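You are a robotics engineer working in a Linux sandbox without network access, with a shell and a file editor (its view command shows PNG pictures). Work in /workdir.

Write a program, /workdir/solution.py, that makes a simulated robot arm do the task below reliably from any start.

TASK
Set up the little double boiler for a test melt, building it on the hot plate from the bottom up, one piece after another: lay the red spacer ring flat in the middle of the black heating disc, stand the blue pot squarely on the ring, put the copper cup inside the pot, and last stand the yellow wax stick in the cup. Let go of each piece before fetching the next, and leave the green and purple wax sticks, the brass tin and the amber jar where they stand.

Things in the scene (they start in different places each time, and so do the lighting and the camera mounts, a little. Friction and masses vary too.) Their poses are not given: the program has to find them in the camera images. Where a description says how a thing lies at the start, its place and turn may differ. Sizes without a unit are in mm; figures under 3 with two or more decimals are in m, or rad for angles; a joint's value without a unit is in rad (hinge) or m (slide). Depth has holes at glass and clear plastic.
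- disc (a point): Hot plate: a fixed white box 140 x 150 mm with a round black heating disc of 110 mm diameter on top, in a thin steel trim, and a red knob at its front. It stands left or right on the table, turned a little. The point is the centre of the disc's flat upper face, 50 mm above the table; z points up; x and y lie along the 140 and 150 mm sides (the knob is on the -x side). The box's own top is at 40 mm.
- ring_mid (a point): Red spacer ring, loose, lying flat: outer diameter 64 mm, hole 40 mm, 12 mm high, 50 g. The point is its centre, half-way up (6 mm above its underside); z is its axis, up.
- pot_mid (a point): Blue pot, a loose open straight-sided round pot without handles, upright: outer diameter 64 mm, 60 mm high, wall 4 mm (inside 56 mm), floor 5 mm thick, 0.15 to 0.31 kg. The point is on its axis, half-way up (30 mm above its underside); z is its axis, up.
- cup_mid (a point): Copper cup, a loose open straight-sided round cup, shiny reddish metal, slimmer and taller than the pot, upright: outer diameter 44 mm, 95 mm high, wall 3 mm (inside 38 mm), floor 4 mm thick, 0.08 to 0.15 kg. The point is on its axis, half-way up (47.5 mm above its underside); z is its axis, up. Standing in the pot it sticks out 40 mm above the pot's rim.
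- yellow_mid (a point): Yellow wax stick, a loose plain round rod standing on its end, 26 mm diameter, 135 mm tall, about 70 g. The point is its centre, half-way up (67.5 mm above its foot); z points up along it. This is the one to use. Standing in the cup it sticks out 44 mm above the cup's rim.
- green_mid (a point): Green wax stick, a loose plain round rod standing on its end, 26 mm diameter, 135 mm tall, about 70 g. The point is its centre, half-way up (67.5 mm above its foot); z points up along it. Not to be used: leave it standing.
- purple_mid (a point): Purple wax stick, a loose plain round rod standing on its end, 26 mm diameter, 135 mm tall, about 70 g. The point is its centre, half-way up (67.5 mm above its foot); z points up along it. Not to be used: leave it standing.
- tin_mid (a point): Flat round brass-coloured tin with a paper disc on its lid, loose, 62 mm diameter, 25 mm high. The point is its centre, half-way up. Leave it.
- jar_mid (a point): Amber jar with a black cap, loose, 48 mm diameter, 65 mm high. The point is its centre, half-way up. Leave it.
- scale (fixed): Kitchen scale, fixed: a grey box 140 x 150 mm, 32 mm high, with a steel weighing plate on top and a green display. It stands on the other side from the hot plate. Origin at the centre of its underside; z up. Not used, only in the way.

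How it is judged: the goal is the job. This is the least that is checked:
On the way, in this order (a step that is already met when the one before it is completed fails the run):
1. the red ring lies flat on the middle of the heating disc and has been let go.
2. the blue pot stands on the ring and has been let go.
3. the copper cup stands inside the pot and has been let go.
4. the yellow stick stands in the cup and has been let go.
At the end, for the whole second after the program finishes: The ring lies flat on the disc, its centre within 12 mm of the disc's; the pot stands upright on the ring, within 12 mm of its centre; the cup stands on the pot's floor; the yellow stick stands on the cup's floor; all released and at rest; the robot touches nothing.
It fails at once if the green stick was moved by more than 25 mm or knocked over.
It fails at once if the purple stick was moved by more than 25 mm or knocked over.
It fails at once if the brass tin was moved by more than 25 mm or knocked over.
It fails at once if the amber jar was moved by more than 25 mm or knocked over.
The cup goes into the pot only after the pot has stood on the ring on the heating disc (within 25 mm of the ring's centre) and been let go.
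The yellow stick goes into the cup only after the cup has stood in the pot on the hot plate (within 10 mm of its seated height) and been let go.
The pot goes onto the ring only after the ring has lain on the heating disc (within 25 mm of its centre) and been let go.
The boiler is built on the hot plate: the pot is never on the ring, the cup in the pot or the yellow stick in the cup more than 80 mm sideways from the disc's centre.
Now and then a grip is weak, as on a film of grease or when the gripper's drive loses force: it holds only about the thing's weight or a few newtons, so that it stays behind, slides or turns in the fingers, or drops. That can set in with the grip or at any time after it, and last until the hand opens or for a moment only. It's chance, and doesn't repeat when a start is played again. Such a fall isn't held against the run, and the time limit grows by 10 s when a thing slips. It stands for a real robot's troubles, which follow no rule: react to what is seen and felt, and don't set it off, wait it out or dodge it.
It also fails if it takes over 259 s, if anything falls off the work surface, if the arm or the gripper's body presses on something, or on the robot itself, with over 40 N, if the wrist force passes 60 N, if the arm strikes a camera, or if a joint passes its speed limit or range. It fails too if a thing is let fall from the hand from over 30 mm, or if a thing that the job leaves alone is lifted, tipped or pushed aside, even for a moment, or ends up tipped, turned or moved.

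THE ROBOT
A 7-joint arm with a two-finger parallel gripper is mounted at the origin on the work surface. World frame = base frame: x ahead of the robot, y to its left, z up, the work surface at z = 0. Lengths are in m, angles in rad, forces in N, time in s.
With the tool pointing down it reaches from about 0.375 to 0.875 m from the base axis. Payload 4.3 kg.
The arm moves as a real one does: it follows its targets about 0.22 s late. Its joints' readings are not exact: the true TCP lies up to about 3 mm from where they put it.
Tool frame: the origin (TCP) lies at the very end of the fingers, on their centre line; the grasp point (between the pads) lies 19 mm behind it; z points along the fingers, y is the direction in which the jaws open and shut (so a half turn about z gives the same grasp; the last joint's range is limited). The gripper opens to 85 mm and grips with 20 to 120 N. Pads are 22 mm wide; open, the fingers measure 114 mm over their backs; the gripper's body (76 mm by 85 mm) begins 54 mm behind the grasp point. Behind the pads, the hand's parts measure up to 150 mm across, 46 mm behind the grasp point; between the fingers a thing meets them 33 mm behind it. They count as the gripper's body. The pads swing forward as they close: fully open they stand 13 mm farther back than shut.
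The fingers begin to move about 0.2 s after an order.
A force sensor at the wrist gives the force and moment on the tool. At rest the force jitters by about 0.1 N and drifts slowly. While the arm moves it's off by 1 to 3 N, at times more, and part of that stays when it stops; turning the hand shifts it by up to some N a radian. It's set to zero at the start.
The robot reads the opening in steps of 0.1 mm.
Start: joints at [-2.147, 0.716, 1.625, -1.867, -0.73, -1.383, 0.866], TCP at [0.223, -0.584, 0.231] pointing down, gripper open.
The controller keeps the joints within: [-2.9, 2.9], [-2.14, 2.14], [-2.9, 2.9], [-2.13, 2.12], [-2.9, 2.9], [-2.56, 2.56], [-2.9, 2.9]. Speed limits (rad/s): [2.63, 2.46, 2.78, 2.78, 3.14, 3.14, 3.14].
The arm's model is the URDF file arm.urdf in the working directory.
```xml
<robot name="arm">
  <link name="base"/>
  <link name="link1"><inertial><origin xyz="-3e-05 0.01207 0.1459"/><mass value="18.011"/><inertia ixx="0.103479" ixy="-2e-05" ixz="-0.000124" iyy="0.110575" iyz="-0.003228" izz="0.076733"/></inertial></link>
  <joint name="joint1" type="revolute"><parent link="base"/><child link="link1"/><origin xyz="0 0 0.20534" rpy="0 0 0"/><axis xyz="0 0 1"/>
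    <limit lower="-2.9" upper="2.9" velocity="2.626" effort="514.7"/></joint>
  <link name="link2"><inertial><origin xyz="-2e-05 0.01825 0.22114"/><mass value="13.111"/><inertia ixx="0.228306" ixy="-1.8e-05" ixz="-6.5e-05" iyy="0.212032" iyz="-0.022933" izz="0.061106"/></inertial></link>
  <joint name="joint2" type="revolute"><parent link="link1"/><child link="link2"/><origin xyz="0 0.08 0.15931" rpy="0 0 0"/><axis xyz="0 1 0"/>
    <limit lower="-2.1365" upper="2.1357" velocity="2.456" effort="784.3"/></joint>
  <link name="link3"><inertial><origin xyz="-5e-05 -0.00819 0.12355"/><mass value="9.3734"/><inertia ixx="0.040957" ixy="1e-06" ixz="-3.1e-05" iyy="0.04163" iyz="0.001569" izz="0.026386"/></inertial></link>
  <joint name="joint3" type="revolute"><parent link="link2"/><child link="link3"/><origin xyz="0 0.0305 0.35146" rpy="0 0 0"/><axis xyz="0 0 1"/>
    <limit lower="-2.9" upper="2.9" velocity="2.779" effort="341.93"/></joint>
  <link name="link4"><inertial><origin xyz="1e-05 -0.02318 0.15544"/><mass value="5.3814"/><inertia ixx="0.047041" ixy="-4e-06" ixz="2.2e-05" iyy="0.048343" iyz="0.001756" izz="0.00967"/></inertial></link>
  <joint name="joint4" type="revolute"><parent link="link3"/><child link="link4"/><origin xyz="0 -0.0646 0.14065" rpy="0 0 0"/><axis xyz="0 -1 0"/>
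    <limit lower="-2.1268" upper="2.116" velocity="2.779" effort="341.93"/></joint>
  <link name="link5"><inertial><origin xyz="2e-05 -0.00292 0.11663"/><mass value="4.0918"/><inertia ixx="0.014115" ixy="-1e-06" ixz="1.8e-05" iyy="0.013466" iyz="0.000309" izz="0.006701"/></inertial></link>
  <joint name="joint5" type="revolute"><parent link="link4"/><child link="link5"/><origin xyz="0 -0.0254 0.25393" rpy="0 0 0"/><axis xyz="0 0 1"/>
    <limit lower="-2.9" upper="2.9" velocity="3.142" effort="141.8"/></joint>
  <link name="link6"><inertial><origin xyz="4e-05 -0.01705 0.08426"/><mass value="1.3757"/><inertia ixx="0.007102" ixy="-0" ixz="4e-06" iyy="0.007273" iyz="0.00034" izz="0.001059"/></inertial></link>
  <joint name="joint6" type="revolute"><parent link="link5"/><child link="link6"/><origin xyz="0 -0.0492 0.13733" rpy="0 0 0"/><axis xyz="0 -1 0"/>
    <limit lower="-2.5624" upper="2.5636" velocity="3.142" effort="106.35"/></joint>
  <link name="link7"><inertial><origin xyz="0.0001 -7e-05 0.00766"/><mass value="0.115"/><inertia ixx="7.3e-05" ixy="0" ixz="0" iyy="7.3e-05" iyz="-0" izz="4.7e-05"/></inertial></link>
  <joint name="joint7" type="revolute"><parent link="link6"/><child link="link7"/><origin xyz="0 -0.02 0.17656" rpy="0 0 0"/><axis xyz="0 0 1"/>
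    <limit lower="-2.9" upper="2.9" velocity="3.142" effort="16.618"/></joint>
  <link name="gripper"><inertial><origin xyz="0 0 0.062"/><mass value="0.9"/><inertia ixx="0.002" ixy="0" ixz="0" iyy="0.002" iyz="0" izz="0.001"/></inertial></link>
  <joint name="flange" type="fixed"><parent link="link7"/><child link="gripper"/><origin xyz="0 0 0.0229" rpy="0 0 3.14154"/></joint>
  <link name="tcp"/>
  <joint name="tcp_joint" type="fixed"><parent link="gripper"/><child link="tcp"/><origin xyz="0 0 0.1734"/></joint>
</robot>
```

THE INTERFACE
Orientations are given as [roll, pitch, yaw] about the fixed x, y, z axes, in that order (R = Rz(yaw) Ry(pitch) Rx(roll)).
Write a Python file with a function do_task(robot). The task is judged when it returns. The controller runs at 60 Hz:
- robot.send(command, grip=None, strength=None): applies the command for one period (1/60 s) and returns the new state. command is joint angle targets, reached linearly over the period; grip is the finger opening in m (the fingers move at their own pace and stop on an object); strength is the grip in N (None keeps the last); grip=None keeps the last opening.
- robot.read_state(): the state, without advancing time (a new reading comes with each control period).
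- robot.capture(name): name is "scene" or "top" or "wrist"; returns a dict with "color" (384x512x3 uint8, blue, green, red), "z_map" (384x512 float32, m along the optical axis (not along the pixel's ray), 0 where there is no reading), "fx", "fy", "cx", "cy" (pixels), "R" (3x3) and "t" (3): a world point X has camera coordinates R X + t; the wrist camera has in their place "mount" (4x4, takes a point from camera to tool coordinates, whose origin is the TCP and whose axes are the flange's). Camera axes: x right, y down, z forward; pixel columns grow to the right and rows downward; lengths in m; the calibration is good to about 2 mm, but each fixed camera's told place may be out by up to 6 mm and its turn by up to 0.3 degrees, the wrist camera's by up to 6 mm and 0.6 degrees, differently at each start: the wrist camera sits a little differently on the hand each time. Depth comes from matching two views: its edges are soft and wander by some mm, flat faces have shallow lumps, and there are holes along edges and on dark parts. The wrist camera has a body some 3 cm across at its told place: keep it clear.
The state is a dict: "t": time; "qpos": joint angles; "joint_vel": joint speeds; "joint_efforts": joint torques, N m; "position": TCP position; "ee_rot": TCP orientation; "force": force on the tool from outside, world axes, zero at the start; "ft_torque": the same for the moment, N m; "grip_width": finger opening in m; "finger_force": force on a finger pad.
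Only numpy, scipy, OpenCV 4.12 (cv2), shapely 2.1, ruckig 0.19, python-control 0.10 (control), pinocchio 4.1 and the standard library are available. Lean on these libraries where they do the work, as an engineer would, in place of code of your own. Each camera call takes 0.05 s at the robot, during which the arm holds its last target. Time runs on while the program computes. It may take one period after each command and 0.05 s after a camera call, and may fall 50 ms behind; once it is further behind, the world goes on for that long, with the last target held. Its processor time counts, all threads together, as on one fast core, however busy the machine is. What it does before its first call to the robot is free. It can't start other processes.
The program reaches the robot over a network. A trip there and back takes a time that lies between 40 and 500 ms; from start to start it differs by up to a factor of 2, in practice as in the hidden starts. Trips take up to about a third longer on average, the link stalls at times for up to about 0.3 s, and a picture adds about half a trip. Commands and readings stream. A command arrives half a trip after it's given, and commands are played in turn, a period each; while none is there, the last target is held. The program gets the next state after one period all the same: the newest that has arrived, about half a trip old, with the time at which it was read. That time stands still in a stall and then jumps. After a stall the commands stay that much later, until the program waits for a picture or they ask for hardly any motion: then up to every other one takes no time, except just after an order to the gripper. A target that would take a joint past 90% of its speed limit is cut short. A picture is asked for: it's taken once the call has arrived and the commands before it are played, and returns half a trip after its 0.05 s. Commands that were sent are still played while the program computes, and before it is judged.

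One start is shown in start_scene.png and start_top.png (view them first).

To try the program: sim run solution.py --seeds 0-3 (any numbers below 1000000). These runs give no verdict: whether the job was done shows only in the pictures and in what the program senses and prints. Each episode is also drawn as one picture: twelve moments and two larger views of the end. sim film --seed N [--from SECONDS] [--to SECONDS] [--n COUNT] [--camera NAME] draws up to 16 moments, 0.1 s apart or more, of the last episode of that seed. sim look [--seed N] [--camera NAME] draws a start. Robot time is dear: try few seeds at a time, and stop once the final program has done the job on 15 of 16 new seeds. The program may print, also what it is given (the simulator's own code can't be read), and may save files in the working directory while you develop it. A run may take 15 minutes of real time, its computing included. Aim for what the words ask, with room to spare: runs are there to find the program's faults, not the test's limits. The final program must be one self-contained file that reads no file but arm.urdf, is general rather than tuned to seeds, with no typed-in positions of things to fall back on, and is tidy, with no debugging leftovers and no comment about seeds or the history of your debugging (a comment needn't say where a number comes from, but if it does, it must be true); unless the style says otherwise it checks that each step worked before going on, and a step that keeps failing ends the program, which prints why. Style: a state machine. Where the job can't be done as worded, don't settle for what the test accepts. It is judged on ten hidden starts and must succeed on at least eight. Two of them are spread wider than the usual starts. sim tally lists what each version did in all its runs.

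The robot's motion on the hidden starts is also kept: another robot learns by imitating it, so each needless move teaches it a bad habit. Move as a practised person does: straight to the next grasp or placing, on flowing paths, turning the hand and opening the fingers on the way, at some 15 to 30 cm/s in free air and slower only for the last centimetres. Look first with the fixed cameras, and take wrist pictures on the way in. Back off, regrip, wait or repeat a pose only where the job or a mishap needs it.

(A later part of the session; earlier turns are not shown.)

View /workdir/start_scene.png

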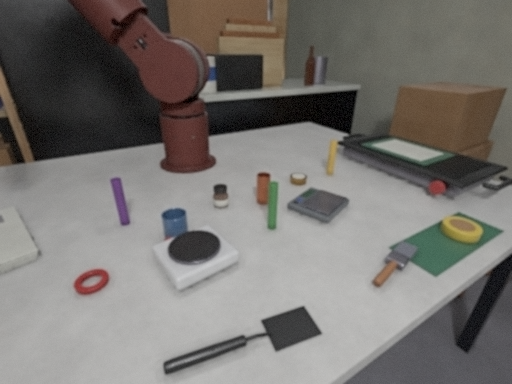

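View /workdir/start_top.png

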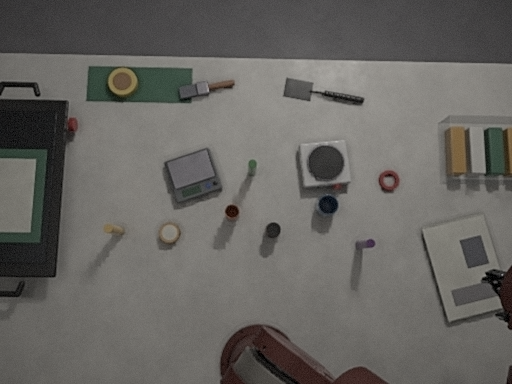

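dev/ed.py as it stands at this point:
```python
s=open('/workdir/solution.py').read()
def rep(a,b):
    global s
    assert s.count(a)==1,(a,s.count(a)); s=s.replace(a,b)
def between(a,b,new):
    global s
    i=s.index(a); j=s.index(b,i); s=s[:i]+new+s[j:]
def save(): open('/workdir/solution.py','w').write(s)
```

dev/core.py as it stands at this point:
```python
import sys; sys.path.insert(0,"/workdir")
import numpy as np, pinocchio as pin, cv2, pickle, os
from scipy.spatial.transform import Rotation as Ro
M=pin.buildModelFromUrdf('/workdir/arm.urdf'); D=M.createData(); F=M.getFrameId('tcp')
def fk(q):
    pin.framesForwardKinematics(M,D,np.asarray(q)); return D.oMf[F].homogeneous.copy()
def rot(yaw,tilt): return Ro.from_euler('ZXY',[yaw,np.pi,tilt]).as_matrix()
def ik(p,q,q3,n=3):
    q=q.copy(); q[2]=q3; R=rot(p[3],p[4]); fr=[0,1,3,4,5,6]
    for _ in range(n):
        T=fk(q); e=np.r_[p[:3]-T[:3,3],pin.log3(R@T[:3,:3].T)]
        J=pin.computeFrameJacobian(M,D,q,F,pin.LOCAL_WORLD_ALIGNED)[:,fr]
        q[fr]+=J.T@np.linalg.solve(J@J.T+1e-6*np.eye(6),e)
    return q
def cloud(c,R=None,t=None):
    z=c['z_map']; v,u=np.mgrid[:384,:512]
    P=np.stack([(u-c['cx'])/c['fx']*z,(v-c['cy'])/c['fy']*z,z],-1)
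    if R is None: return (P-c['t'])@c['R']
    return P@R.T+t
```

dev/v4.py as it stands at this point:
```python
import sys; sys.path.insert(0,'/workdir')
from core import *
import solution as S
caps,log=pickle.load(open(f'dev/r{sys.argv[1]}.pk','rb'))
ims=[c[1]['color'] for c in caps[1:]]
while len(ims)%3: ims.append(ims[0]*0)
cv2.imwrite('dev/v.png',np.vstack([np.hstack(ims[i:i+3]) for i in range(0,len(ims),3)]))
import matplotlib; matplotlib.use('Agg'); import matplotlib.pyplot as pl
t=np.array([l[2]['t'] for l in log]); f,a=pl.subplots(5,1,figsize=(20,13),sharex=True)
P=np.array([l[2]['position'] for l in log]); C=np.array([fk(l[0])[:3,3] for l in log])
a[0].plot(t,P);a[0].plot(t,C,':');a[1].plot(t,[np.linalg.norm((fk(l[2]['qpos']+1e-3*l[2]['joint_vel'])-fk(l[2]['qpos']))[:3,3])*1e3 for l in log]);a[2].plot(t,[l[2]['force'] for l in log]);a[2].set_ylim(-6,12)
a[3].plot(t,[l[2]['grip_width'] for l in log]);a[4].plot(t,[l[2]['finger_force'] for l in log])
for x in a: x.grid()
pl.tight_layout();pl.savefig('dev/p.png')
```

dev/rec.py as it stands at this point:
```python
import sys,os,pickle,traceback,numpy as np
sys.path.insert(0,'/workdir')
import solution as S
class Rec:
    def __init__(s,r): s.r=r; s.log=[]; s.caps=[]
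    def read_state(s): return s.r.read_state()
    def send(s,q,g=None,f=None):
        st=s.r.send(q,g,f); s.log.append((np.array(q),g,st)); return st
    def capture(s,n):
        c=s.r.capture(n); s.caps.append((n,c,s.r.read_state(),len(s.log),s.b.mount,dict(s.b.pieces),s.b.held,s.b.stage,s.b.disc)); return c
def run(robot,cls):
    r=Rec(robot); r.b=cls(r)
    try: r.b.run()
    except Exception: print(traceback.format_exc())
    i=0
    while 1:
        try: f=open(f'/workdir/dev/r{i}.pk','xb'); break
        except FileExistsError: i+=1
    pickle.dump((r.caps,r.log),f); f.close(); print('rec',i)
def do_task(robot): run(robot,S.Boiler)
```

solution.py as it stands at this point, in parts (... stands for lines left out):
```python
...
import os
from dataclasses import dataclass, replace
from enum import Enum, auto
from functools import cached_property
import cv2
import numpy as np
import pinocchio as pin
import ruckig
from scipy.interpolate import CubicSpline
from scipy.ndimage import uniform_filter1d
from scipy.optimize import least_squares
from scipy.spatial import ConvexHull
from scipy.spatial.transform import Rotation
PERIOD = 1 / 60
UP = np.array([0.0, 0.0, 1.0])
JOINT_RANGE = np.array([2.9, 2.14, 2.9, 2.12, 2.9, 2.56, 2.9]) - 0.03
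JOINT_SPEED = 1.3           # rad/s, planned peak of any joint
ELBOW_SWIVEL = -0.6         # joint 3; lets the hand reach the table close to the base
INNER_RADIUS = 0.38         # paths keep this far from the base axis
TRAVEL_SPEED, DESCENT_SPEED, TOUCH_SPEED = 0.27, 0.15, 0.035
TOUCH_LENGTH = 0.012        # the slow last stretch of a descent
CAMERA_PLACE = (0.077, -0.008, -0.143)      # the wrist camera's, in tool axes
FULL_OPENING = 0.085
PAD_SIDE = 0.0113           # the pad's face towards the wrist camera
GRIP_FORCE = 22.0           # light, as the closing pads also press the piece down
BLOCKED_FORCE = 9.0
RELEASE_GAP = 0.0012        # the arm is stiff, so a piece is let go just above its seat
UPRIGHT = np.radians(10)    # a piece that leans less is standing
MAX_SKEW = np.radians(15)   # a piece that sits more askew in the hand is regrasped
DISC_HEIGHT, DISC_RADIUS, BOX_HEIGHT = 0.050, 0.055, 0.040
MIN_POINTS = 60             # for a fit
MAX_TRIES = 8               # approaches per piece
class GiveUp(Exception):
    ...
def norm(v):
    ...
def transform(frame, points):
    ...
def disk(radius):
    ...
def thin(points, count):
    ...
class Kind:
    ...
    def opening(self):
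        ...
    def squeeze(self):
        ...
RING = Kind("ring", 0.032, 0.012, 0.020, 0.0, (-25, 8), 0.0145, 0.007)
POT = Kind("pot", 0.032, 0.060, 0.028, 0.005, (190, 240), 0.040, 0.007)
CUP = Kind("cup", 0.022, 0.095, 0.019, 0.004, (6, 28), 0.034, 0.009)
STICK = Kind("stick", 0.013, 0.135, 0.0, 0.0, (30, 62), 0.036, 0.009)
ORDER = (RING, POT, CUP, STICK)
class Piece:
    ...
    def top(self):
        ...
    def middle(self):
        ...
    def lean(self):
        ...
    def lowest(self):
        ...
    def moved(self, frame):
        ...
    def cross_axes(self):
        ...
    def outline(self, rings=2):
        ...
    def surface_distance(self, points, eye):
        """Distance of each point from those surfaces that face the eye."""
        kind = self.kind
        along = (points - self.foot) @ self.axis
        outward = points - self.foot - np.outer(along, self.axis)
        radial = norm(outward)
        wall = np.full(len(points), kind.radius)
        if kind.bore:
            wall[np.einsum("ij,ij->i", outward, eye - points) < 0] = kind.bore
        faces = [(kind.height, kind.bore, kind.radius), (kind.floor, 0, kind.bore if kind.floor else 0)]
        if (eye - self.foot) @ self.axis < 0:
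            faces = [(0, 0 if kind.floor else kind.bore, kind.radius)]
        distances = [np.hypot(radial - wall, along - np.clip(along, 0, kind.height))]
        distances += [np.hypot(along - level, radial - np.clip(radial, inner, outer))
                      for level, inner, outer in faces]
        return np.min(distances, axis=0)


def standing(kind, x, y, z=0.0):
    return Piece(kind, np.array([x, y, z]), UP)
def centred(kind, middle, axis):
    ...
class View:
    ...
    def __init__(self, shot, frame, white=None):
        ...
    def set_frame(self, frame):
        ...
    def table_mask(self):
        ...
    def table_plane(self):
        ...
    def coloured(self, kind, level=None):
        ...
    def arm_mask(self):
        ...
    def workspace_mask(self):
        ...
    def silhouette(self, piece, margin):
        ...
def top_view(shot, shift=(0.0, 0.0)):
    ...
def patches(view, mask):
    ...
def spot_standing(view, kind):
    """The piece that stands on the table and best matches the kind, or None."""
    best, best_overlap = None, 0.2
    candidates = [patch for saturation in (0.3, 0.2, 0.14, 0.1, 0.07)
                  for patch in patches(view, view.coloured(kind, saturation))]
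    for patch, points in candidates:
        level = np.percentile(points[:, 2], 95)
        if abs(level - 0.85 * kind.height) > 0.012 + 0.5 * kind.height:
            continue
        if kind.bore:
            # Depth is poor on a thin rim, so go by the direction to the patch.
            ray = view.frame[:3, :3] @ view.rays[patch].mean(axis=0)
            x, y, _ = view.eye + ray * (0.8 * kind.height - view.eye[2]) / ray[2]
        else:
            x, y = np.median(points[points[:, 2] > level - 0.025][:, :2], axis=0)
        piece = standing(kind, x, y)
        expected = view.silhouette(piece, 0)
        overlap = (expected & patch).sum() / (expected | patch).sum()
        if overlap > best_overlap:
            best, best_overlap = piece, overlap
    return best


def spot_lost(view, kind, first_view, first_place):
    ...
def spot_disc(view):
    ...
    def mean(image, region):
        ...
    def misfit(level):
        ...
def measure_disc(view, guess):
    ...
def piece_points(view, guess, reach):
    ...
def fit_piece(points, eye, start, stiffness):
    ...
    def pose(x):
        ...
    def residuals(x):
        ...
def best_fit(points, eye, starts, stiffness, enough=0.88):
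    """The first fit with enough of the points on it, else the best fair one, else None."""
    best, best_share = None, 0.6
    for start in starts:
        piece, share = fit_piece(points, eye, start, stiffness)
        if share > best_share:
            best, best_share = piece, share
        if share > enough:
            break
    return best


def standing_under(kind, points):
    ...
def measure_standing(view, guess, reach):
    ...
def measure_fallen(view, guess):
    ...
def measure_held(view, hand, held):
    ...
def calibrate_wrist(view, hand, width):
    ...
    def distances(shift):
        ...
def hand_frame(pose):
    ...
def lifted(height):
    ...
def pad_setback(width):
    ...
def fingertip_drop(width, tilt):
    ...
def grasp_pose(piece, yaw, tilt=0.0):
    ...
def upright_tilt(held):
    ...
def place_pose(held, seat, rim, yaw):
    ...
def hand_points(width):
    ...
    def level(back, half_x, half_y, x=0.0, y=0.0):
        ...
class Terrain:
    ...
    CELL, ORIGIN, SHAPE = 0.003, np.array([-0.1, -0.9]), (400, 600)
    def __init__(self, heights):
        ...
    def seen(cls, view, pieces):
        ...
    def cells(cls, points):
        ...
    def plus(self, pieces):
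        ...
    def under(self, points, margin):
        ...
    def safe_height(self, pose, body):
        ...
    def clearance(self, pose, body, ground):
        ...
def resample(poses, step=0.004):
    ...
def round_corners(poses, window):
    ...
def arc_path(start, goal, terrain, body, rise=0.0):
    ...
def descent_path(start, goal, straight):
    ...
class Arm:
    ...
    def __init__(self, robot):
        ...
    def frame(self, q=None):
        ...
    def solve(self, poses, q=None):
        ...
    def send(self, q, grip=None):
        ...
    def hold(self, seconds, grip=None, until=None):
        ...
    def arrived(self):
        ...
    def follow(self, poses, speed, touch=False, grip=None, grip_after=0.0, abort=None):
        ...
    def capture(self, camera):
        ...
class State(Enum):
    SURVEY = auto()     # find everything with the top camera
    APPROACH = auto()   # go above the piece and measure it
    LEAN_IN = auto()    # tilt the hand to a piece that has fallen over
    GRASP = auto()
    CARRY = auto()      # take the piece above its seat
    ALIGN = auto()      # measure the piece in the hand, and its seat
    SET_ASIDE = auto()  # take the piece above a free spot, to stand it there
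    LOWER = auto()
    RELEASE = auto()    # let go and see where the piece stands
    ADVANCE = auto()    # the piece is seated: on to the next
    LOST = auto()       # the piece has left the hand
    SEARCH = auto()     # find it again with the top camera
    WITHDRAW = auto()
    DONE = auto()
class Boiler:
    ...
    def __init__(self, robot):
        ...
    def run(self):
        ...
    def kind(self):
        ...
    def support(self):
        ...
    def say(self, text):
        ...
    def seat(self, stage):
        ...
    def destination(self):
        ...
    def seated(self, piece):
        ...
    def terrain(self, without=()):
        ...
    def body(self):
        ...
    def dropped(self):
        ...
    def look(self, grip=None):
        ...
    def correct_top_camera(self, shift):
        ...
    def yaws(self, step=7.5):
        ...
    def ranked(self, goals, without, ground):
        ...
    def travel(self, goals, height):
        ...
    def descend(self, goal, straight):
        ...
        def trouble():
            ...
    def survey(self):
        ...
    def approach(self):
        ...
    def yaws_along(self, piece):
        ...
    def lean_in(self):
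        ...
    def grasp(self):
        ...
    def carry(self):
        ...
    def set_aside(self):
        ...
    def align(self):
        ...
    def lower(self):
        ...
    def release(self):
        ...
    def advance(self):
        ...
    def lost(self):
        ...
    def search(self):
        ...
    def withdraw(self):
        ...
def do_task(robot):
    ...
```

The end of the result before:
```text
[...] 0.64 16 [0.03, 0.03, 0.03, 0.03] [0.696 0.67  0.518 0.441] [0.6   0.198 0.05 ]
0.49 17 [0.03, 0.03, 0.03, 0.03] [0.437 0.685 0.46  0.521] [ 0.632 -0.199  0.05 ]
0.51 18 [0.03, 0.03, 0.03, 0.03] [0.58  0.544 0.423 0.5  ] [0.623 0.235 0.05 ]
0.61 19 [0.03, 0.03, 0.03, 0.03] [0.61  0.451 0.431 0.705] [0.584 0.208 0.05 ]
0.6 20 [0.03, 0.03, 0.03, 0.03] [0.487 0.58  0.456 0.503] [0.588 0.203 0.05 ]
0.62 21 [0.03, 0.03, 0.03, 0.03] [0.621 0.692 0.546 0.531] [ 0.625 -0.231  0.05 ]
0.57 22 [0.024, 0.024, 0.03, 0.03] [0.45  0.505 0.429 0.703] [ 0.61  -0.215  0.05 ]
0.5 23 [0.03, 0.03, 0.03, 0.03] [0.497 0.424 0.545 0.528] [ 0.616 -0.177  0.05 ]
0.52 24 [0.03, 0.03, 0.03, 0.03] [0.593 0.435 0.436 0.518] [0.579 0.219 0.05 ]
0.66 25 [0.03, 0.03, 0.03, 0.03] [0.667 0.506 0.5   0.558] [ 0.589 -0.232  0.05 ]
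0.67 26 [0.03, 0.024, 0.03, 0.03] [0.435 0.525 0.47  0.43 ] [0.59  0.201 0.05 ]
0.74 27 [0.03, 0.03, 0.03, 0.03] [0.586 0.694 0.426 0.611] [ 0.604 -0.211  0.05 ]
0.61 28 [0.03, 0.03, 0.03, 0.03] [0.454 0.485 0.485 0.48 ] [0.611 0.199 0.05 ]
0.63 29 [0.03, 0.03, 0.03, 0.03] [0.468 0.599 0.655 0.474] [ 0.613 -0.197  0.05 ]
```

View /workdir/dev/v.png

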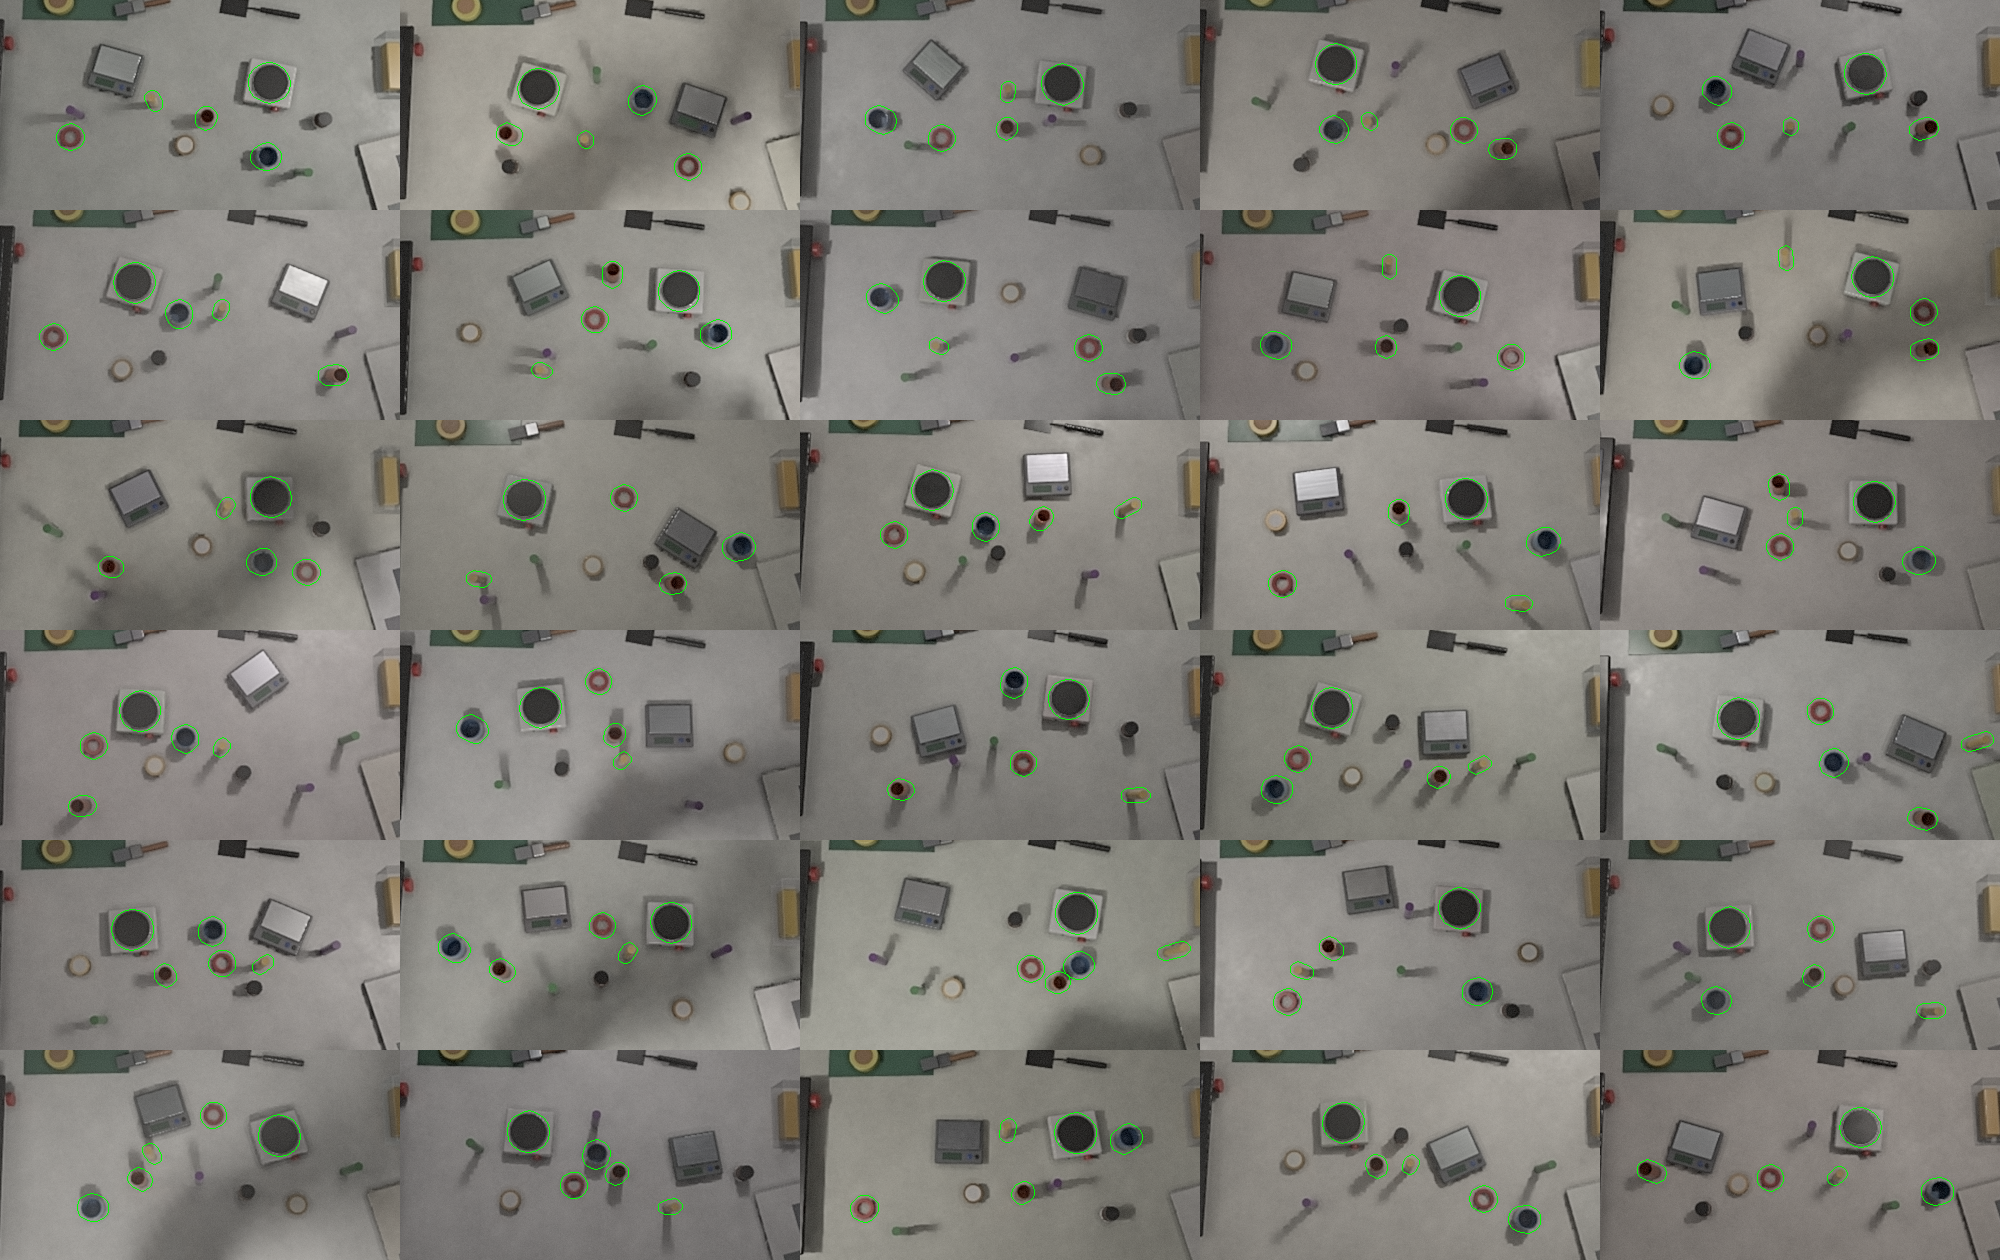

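```bash
cd /workdir/dev; python3 - <<'E'
from ed import *
between("        if kind.bore:\n            # Depth","    return best\n\n\ndef spot_lost",'''        if kind.bore:
            # Depth is poor on a thin rim, so go by the direction to the patch.
            ray = view.frame[:3, :3] @ view.rays[patch].mean(axis=0)
            places = [view.eye + ray * (share * kind.height - view.eye[2]) / ray[2]
                      for share in (0.55, 0.85)]
        else:
            places = [np.median(points[points[:, 2] > level - 0.025], axis=0)]
        for x, y, _ in places:
            expected = view.silhouette(standing(kind, x, y), 0)
            overlap = np.count_nonzero(expected & patch) / np.count_nonzero(expected | patch)
            if overlap > best_overlap:
                best, best_overlap = standing(kind, x, y), overlap
''')
rep("best, best_overlap = None, 0.2","best, best_overlap = None, 0.15")
save()
s=open('rec.py').read()
s=s.replace("    try: r.b.run()","""    notes=[]
    for st in S.State:
        n=st.name.lower()
        if n=='done': continue
        def wrap(f,n=n):
            def g():
                k=len(r.log); out=f(); L=[l[2] for l in r.log[k:]]
                x=n[:5]
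                if L:
                    F=max(np.linalg.norm(l['force']) for l in L)
                    if F>4: x+=f'({F:.0f}N)'
                    if n in('carry','align','lower','set_aside'):
                        m=min(l['finger_force'] for l in L)
                        if m<14: x+=f'[ff{m:.1f}@{L[0]["t"]:.0f}]'
                notes.append(x); return out
            return g
        setattr(r.b,n,wrap(getattr(r.b,n)))
    try: r.b.run()""").replace("print('rec',i)","print('rec',i,' '.join(notes))")
open('rec.py','w').write(s)
E
cd ..; for s in 19-20 33-33 12-12; do sim run dev/rec.py --seeds $s; done
```

```text
seed 19: ran (52.74 s, 1.16 s of it while the program computed)
  peaks (forces smoothed over 0.04 s; joint_speed as a share of its limit): {'wrist_N': 21.84, 'joint_speed': 0.48}
  printed:
      12.2 s  the ring is seated, 0.6 mm off centre
      25.7 s  the pot is seated, 0.4 mm off centre
      37.5 s  the cup is seated, 0.6 mm off centre
      49.0 s  the stick is seated, 0.5 mm off centre
      50.8 s  the boiler is built
    rec 3 surve appro grasp(28N) carry(20N) align lower relea advan appro grasp(24N) carry(22N) align lower relea advan appro grasp(21N) carry(21N) align lower relea advan appro grasp(8N) carry(10N) align lower relea advan withd
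seed 20: ran (53.08 s, 0.86 s of it while the program computed)
  peaks (forces smoothed over 0.04 s; joint_speed as a share of its limit): {'wrist_N': 27.74, 'joint_speed': 0.47}
  printed:
      13.0 s  the ring is seated, 0.4 mm off centre
      24.0 s  the pot is seated, 0.4 mm off centre
      38.1 s  the cup is seated, 1.0 mm off centre
      49.4 s  the stick is seated, 0.5 mm off centre
      51.2 s  the boiler is built
    rec 2 surve appro grasp(27N) carry(29N) align lower relea advan appro grasp(29N) carry(28N) align lower relea advan appro grasp(18N) carry(21N) align lower relea advan appro grasp carry(8N) align lower relea advan withd
seed 19 drawn, picture: /workdir/pics/film_39_19.png
seed 20 drawn, picture: /workdir/pics/film_39_20.png
2 run
seed 33: ran (2.83 s, 0.64 s of it while the program computed)
  peaks (forces smoothed over 0.04 s; joint_speed as a share of its limit): {'wrist_N': 0.04, 'joint_speed': 0.0}
  printed:
       0.6 s  giving up in APPROACH with the ring: the hand has no room there, or the arm cannot reach
    rec 4 surve
1 run
seed 12: ran (85.08 s, 2.15 s of it while the program computed)
  peaks (forces smoothed over 0.04 s; joint_speed as a share of its limit): {'wrist_N': 26.6, 'joint_speed': 0.3}
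  printed:
      19.9 s  the ring is seated, 0.7 mm off centre
      30.8 s  the pot is seated, 0.4 mm off centre
      37.9 s  the cup slipped from the hand
      55.2 s  the cup is seated, 0.3 mm off centre
      62.7 s  the stick slipped from the hand
      81.6 s  the stick is seated, 0.1 mm off centre
      83.3 s  the boiler is built
    rec 5 surve appro appro grasp(24N) carry(19N) align lower relea advan appro grasp(24N) carry(27N) align lower relea advan appro grasp(15N) carry(15N)[ff0.0@36] lost searc appro grasp carry(23N) align lower relea advan appro grasp(8N) carry(8N)[ff0.0@61] lost searc appro grasp(7N) carry(9N) align lower relea advan withd
seed 12 drawn, picture: /workdir/pics/film_41_12.png
1 run
```

```bash
cd /workdir; cat > dev/t5.py <<'E'
from core import *
import solution as S
np.set_printoptions(precision=1,suppress=True,linewidth=200)
caps,log=pickle.load(open(f'dev/r{sys.argv[1]}.pk','rb'))
for a in sys.argv[2:]:
  t0,t1=map(float,a.split('-')); print()
  for k,(q,g,s) in enumerate(log):
    if t0<s['t']<t1 and k%4==0: print(round(s['t'],2),fk(q)[:3,3]*1e3,s['position']*1e3,s['force'],round(s['grip_width']*1e3,1),round(s['finger_force'],1))
E
python3 dev/t5.py 5 35.3-38.5 60.5-63.2; python3 dev/v4.py 5
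cat > dev/fake.py <<'E'
from core import *
import solution as S
class Fake:
    def __init__(s,top): s.top=top; s.q=np.array([-2.147, 0.716, 1.625, -1.867, -0.73, -1.383, 0.866]); s.t=0; s.w=.085; s.log=[]
    def read_state(s):
        T=fk(s.q); return dict(t=s.t,qpos=s.q.copy(),position=T[:3,3],ee_rot=pin.rpy.matrixToRpy(T[:3,:3]),force=np.zeros(3),grip_width=s.w,finger_force=22.)
    def send(s,q,g=None,f=None):
        s.q=np.array(q); s.t+=1/60; s.log.append(s.q)
        if g is not None: s.w=g+.003 if round(g,3) in (.06,.04,.022) else g
        return s.read_state()
    def capture(s,n): return s.top
E
python3 - <<'E'
import sys; sys.path.insert(0,'dev')
from fake import *
np.set_printoptions(precision=3,suppress=True,linewidth=200)
caps,_=pickle.load(open('dev/r4.pk','rb')); b=S.Boiler(Fake(caps[0][1])); b.survey(); p=b.pieces[S.RING]; print(p.foot)
g=b.ranked([S.grasp_pose(p,y) for y in b.yaws()],[S.RING],0); print(len(g),g[0])
h=g[0]+S.lifted(.1); path=S.arc_path(b.arm.pose,h,b.terrain(),b.body()); 
for n in range(5,len(path),10):
    J=b.arm.solve(path[:n]); 
S.JOINT_RANGE[:]=9; J=b.arm.solve(path); print(np.c_[path,J][::10])
E
```

View /workdir/dev/v.png

```text

35.33 [487.8 -23.1  60.9] [486.9 -23.3  77. ] [-0.3 -0.2 -0.2] 66.0 0.0
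35.43 [487.8 -23.1  60.9] [487.7 -23.1  73.2] [-0.2 -0.   0.4] 66.0 0.0
35.5 [487.8 -23.1  60.9] [488.2 -22.8  71.1] [-0.2  0.2  0.5] 66.0 0.0
35.57 [487.8 -23.1  60.9] [488.4 -22.6  69. ] [-0.1  0.6  0.3] 66.0 0.0
35.61 [487.8 -23.1  60.9] [488.4 -22.6  67.8] [0.  0.1 0.2] 66.0 0.0
35.67 [487.8 -23.1  60.9] [488.1 -22.7  66.2] [-0.4 -0.   0.4] 66.0 0.0
35.74 [487.8 -23.1  60.9] [488.  -22.8  64.7] [-0.4 -0.3  0.1] 66.0 0.0
35.81 [487.8 -23.1  60.9] [488.  -22.8  63.3] [ 0.  -0.1  0.2] 66.0 0.0
35.81 [487.8 -23.1  60.9] [488.  -22.8  63.3] [ 0.  -0.1  0.2] 66.0 0.0
35.85 [487.8 -23.1  60.9] [488.  -22.8  62.6] [ 0.1 -0.   0. ] 66.0 0.0
35.92 [487.8 -23.1  60.9] [487.8 -22.8  61.8] [-0.3  0.  -0. ] 66.0 0.0
35.98 [487.8 -23.1  60.9] [487.7 -22.9  61.3] [-0.3  0.  -0.1] 63.6 0.0
36.08 [487.8 -23.1  60.9] [487.8 -22.9  61.1] [-0.3  0.   0.2] 49.1 0.0
36.15 [487.8 -23.1  60.9] [487.9 -23.   61.1] [-2.1  1.6 14.9] 44.1 21.6
36.22 [487.8 -23.1  61.5] [487.9 -23.2  61.2] [-0.6  1.2  4.9] 44.1 21.7
36.33 [487.8 -23.1  64. ] [487.9 -23.2  61.2] [-0.4  0.3  0.9] 44.1 22.8
36.33 [487.8 -23.1  69.2] [487.9 -23.2  61.2] [-0.4  0.3  0.9] 44.1 22.8
36.33 [487.8 -23.2  77.6] [487.9 -23.2  61.2] [-0.4  0.3  0.9] 44.1 22.8
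36.57 [488.2 -23.8  89. ] [487.9 -23.1  61.1] [0.  0.1 0.5] 44.8 2.9
36.63 [489.7 -26.5 103.2] [487.8 -23.1  61. ] [-0.2  0.2  0.6] 44.8 2.8
36.7 [493.2 -32.4 118.4] [487.7 -23.1  60.9] [0.  0.3 0.6] 44.8 2.8
36.71 [498.7 -41.9 132.5] [487.7 -23.1  60.9] [-0.1  0.2  0.5] 44.8 2.8
36.72 [505.7 -53.8 143.9] [487.7 -23.1  60.9] [-0.2  0.3  0.6] 44.8 2.8
36.78 [513.3 -66.7 154. ] [487.7 -23.1  60.9] [-0.2  0.5  0.5] 44.8 2.7
36.85 [520.8 -79.6 164. ] [487.9 -23.2  60.9] [-0.4  0.1  0.1] 44.8 2.4
36.92 [528.4 -92.5 174.1] [488.  -23.3  60.9] [-0.3  0.1  0.3] 44.8 2.2
37.06 [ 535.9 -105.3  184.2] [488.  -23.3  60.9] [-0.3  0.1  0.3] 44.8 2.8
37.12 [ 543.4 -118.2  194.3] [488.  -23.3  61. ] [-0.4  0.5 -0.3] 44.7 2.9
37.23 [ 551.  -131.1  204.2] [488.  -24.8  64.6] [ 0.1  0.2 -1.5] 42.7 10.0
37.29 [ 559.  -144.7  212.9] [486.3 -25.9  70.8] [-0.   0.2 -0.9] 42.8 3.2
37.36 [ 567.4 -159.2  219.5] [484.4 -26.7  80.2] [ 0.3 -0.1 -0.6] 42.8 3.1
37.42 [ 576.1 -174.   224. ] [483.7 -27.5  91.7] [-0.6  0.6 -0.7] 42.8 0.9
37.49 [ 584.3 -188.1  226.3] [485.7 -30.  104.8] [-0.8  0.6 -0.3] 40.1 0.0
37.56 [ 591.3 -200.   226.9] [490.5 -35.3 118.5] [-1.2  0.9 -0.3] 40.0 0.0
37.62 [ 596.7 -209.3  227.3] [496.5 -42.4 129.9] [-1.1  0.8 -0. ] 40.0 0.0
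37.68 [ 600.6 -215.8  227.6] [503.9 -52.8 141.8] [-0.9  0.6  0.7] 40.0 0.0
37.75 [ 602.8 -219.7  227.7] [511.2 -64.8 152.4] [-1.1  0.3  0.9] 40.0 0.0
37.82 [ 603.6 -221.   227.8] [518.3 -77.4 162.4] [-0.5 -0.1  0.4] 40.0 0.0
37.9 [ 603.6 -221.   227.8] [527.2 -93.5 174.6] [-0.2 -0.2 -1. ] 40.0 0.0
37.97 [ 603.6 -221.   227.8] [ 534.7 -106.3  185.1] [-0.9  0.4 -0. ] 40.0 0.0
38.03 [ 603.6 -221.   227.8] [ 542.7 -119.2  195.9] [-0.6 -0.5 -0.1] 40.0 0.0
38.08 [ 603.6 -221.   227.8] [ 549.  -129.2  203.5] [-1.   0.4  1.4] 40.0 0.0
38.15 [ 603.6 -221.   227.8] [ 557.5 -142.9  212.3] [-0.1  1.1  0.6] 40.0 0.0

60.54 [536.4 140.7  98.9] [536.5 142.2 103.5] [-0.3 -0.1  0.1] 48.1 0.0
60.62 [536.4 140.7  98.9] [536.3 141.5 101.2] [-0.1 -0.  -0.1] 48.1 0.0
60.68 [536.4 140.7  98.9] [536.1 141.   99.9] [-0.4 -0.  -0.1] 48.1 0.0
60.75 [536.4 140.7  98.9] [536.2 140.8  99.3] [-0.4  0.2 -0.3] 40.9 0.0
60.92 [536.4 140.7  98.9] [536.5 140.9  99.1] [-0.9 -0.1  7.5] 24.4 23.0
60.98 [536.4 140.7  99. ] [536.5 140.9  99.1] [-1.  -0.2  8. ] 24.4 23.0
61.1 [536.4 140.7 100.4] [536.4 140.9  99.1] [-0.2  0.1 -0.8] 24.6 17.1
61.17 [536.4 140.7 104.2] [536.4 140.9  99.1] [-0.3 -0.   0.1] 24.8 3.7
61.23 [536.4 140.7 111. ] [536.4 141.1  99.1] [-0.7 -0.1  0.4] 24.8 3.2
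61.3 [536.4 140.6 120.9] [536.4 141.1  99.1] [-0.5 -0.1  0.5] 24.8 3.1
61.37 [536.7 139.1 133.8] [536.6 141.1  99.1] [-0.4 -0.2  0.1] 24.8 3.1
61.43 [537.7 134.  148.7] [536.8 141.1  99.1] [-0.5 -0.   0.1] 24.8 3.1
61.49 [539.6 124.  162.8] [536.8 141.1  99. ] [-0.4  0.1  0.4] 24.8 3.1
61.49 [542.3 110.  173.7] [536.8 141.1  99. ] [-0.4  0.1  0.4] 24.8 3.1
61.51 [545.3  94.  181.5] [536.7 141.1  99. ] [-0.5  0.1  0.5] 24.8 3.1
61.58 [548.4  77.9 188.9] [536.7 141.   98.9] [-0.2  0.1  0.4] 24.8 3.1
61.64 [551.5  61.9 196.4] [536.7 141.   98.8] [-0.   0.2  0.4] 24.8 3.1
61.71 [554.5  45.8 203.8] [536.7 141.   98.8] [-0.2  0.1  0.2] 24.8 3.1
61.89 [557.6  29.7 211.3] [535.8 139.9 102.5] [-0.2  0.4 -0.6] 24.8 2.8
61.94 [560.7  13.6 218.8] [534.4 138.9 106.1] [-0.4  0.4 -0.7] 24.8 2.5
61.97 [563.7  -2.5 226.2] [533.7 138.4 108.4] [-0.5  0.1 -1.2] 24.8 2.4
62.03 [566.8 -18.6 233.7] [532.3 137.4 116.3] [ 0.2 -0.1 -1. ] 24.8 1.9
62.1 [569.9 -34.7 241.1] [532.6 136.6 127.3] [ 0.2  0.6 -0.7] 24.7 2.9
62.23 [573.  -50.8 248.6] [538.2 128.5 153.4] [-0.5  1.3  0.6] 22.0 0.0
62.29 [575.9 -66.4 255.8] [542.4 118.5 166.2] [-0.5  0.7  0.2] 22.0 0.0
62.36 [578.5 -79.8 262. ] [545.8 105.  176.6] [ 0.2 -0.   0.7] 22.0 0.0
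62.42 [580.5 -90.4 267. ] [548.4  89.6 185. ] [-0.   0.2  0.3] 22.0 0.0
62.49 [582.  -98.2 270.6] [550.7  73.5 192.5] [-0.4  0.1  0.4] 22.0 0.0
62.56 [ 583.  -103.3  272.9] [553.3  57.4 199.7] [-0.6  0.3 -0.1] 22.0 0.0
62.62 [ 583.4 -105.5  274. ] [556.1  41.9 206.8] [-1.1 -0.  -0.1] 22.0 0.0
62.69 [ 583.4 -105.8  274.1] [558.9  27.  213.8] [-0.3 -0.1  0.3] 22.0 0.0
62.69 [ 583.4 -105.8  274.1] [558.9  27.  213.8] [-0.3 -0.1  0.3] 22.0 0.0
62.83 [ 583.4 -105.8  274.1] [564.4  -3.3 228. ] [0.2 0.4 0.2] 22.0 0.0
62.89 [ 583.4 -105.8  274.1] [567.3 -16.9 234.4] [ 0.   0.1 -0.1] 22.0 0.0
62.96 [ 583.4 -105.8  274.1] [569.6 -28.  239.5] [-0.3 -0.1  1.2] 22.0 0.0
[ 0.442 -0.082  0.   ]
49 [ 0.442 -0.082 -0.002 -1.729  0.   ]
[[ 0.224 -0.584  0.231 -1.205  0.    -2.147  0.716  1.625 -1.867 -0.73  -1.384  0.866]
 [ 0.239 -0.548  0.222 -1.243  0.    -2.072  0.564  1.466 -1.933 -0.604 -1.211  0.857]
 [ 0.255 -0.512  0.213 -1.28   0.    -1.959  0.453  1.307 -1.988 -0.499 -1.083  0.85 ]
 [ 0.27  -0.476  0.204 -1.318  0.    -1.818  0.379  1.148 -2.031 -0.416 -0.99   0.858]
 [ 0.286 -0.44   0.195 -1.355  0.    -1.656  0.333  0.989 -2.066 -0.351 -0.918  0.882]
 [ 0.302 -0.404  0.185 -1.393  0.    -1.478  0.308  0.83  -2.092 -0.3   -0.861  0.92 ]
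 [ 0.317 -0.368  0.176 -1.43   0.    -1.288  0.299  0.671 -2.109 -0.256 -0.812  0.97 ]
 [ 0.333 -0.332  0.167 -1.468  0.    -1.088  0.304  0.512 -2.116 -0.213 -0.77   1.027]
 [ 0.349 -0.296  0.158 -1.505  0.    -0.88   0.321  0.354 -2.113 -0.164 -0.733  1.085]
 [ 0.364 -0.26   0.149 -1.543  0.    -0.666  0.351  0.195 -2.098 -0.103 -0.701  1.139]
 [ 0.38  -0.224  0.14  -1.58   0.    -0.45   0.394  0.036 -2.072 -0.022 -0.676  1.181]
 [ 0.396 -0.188  0.131 -1.618  0.    -0.237  0.452 -0.123 -2.034  0.087 -0.661  1.201]
 [ 0.411 -0.152  0.121 -1.656  0.    -0.032  0.527 -0.282 -1.982  0.229 -0.663  1.196]
 [ 0.427 -0.116  0.111 -1.693  0.     0.156  0.623 -0.441 -1.921  0.404 -0.686  1.163]
 [ 0.442 -0.082  0.098 -1.729  0.     0.32   0.745 -0.6   -1.854  0.608 -0.734  1.105]]
```

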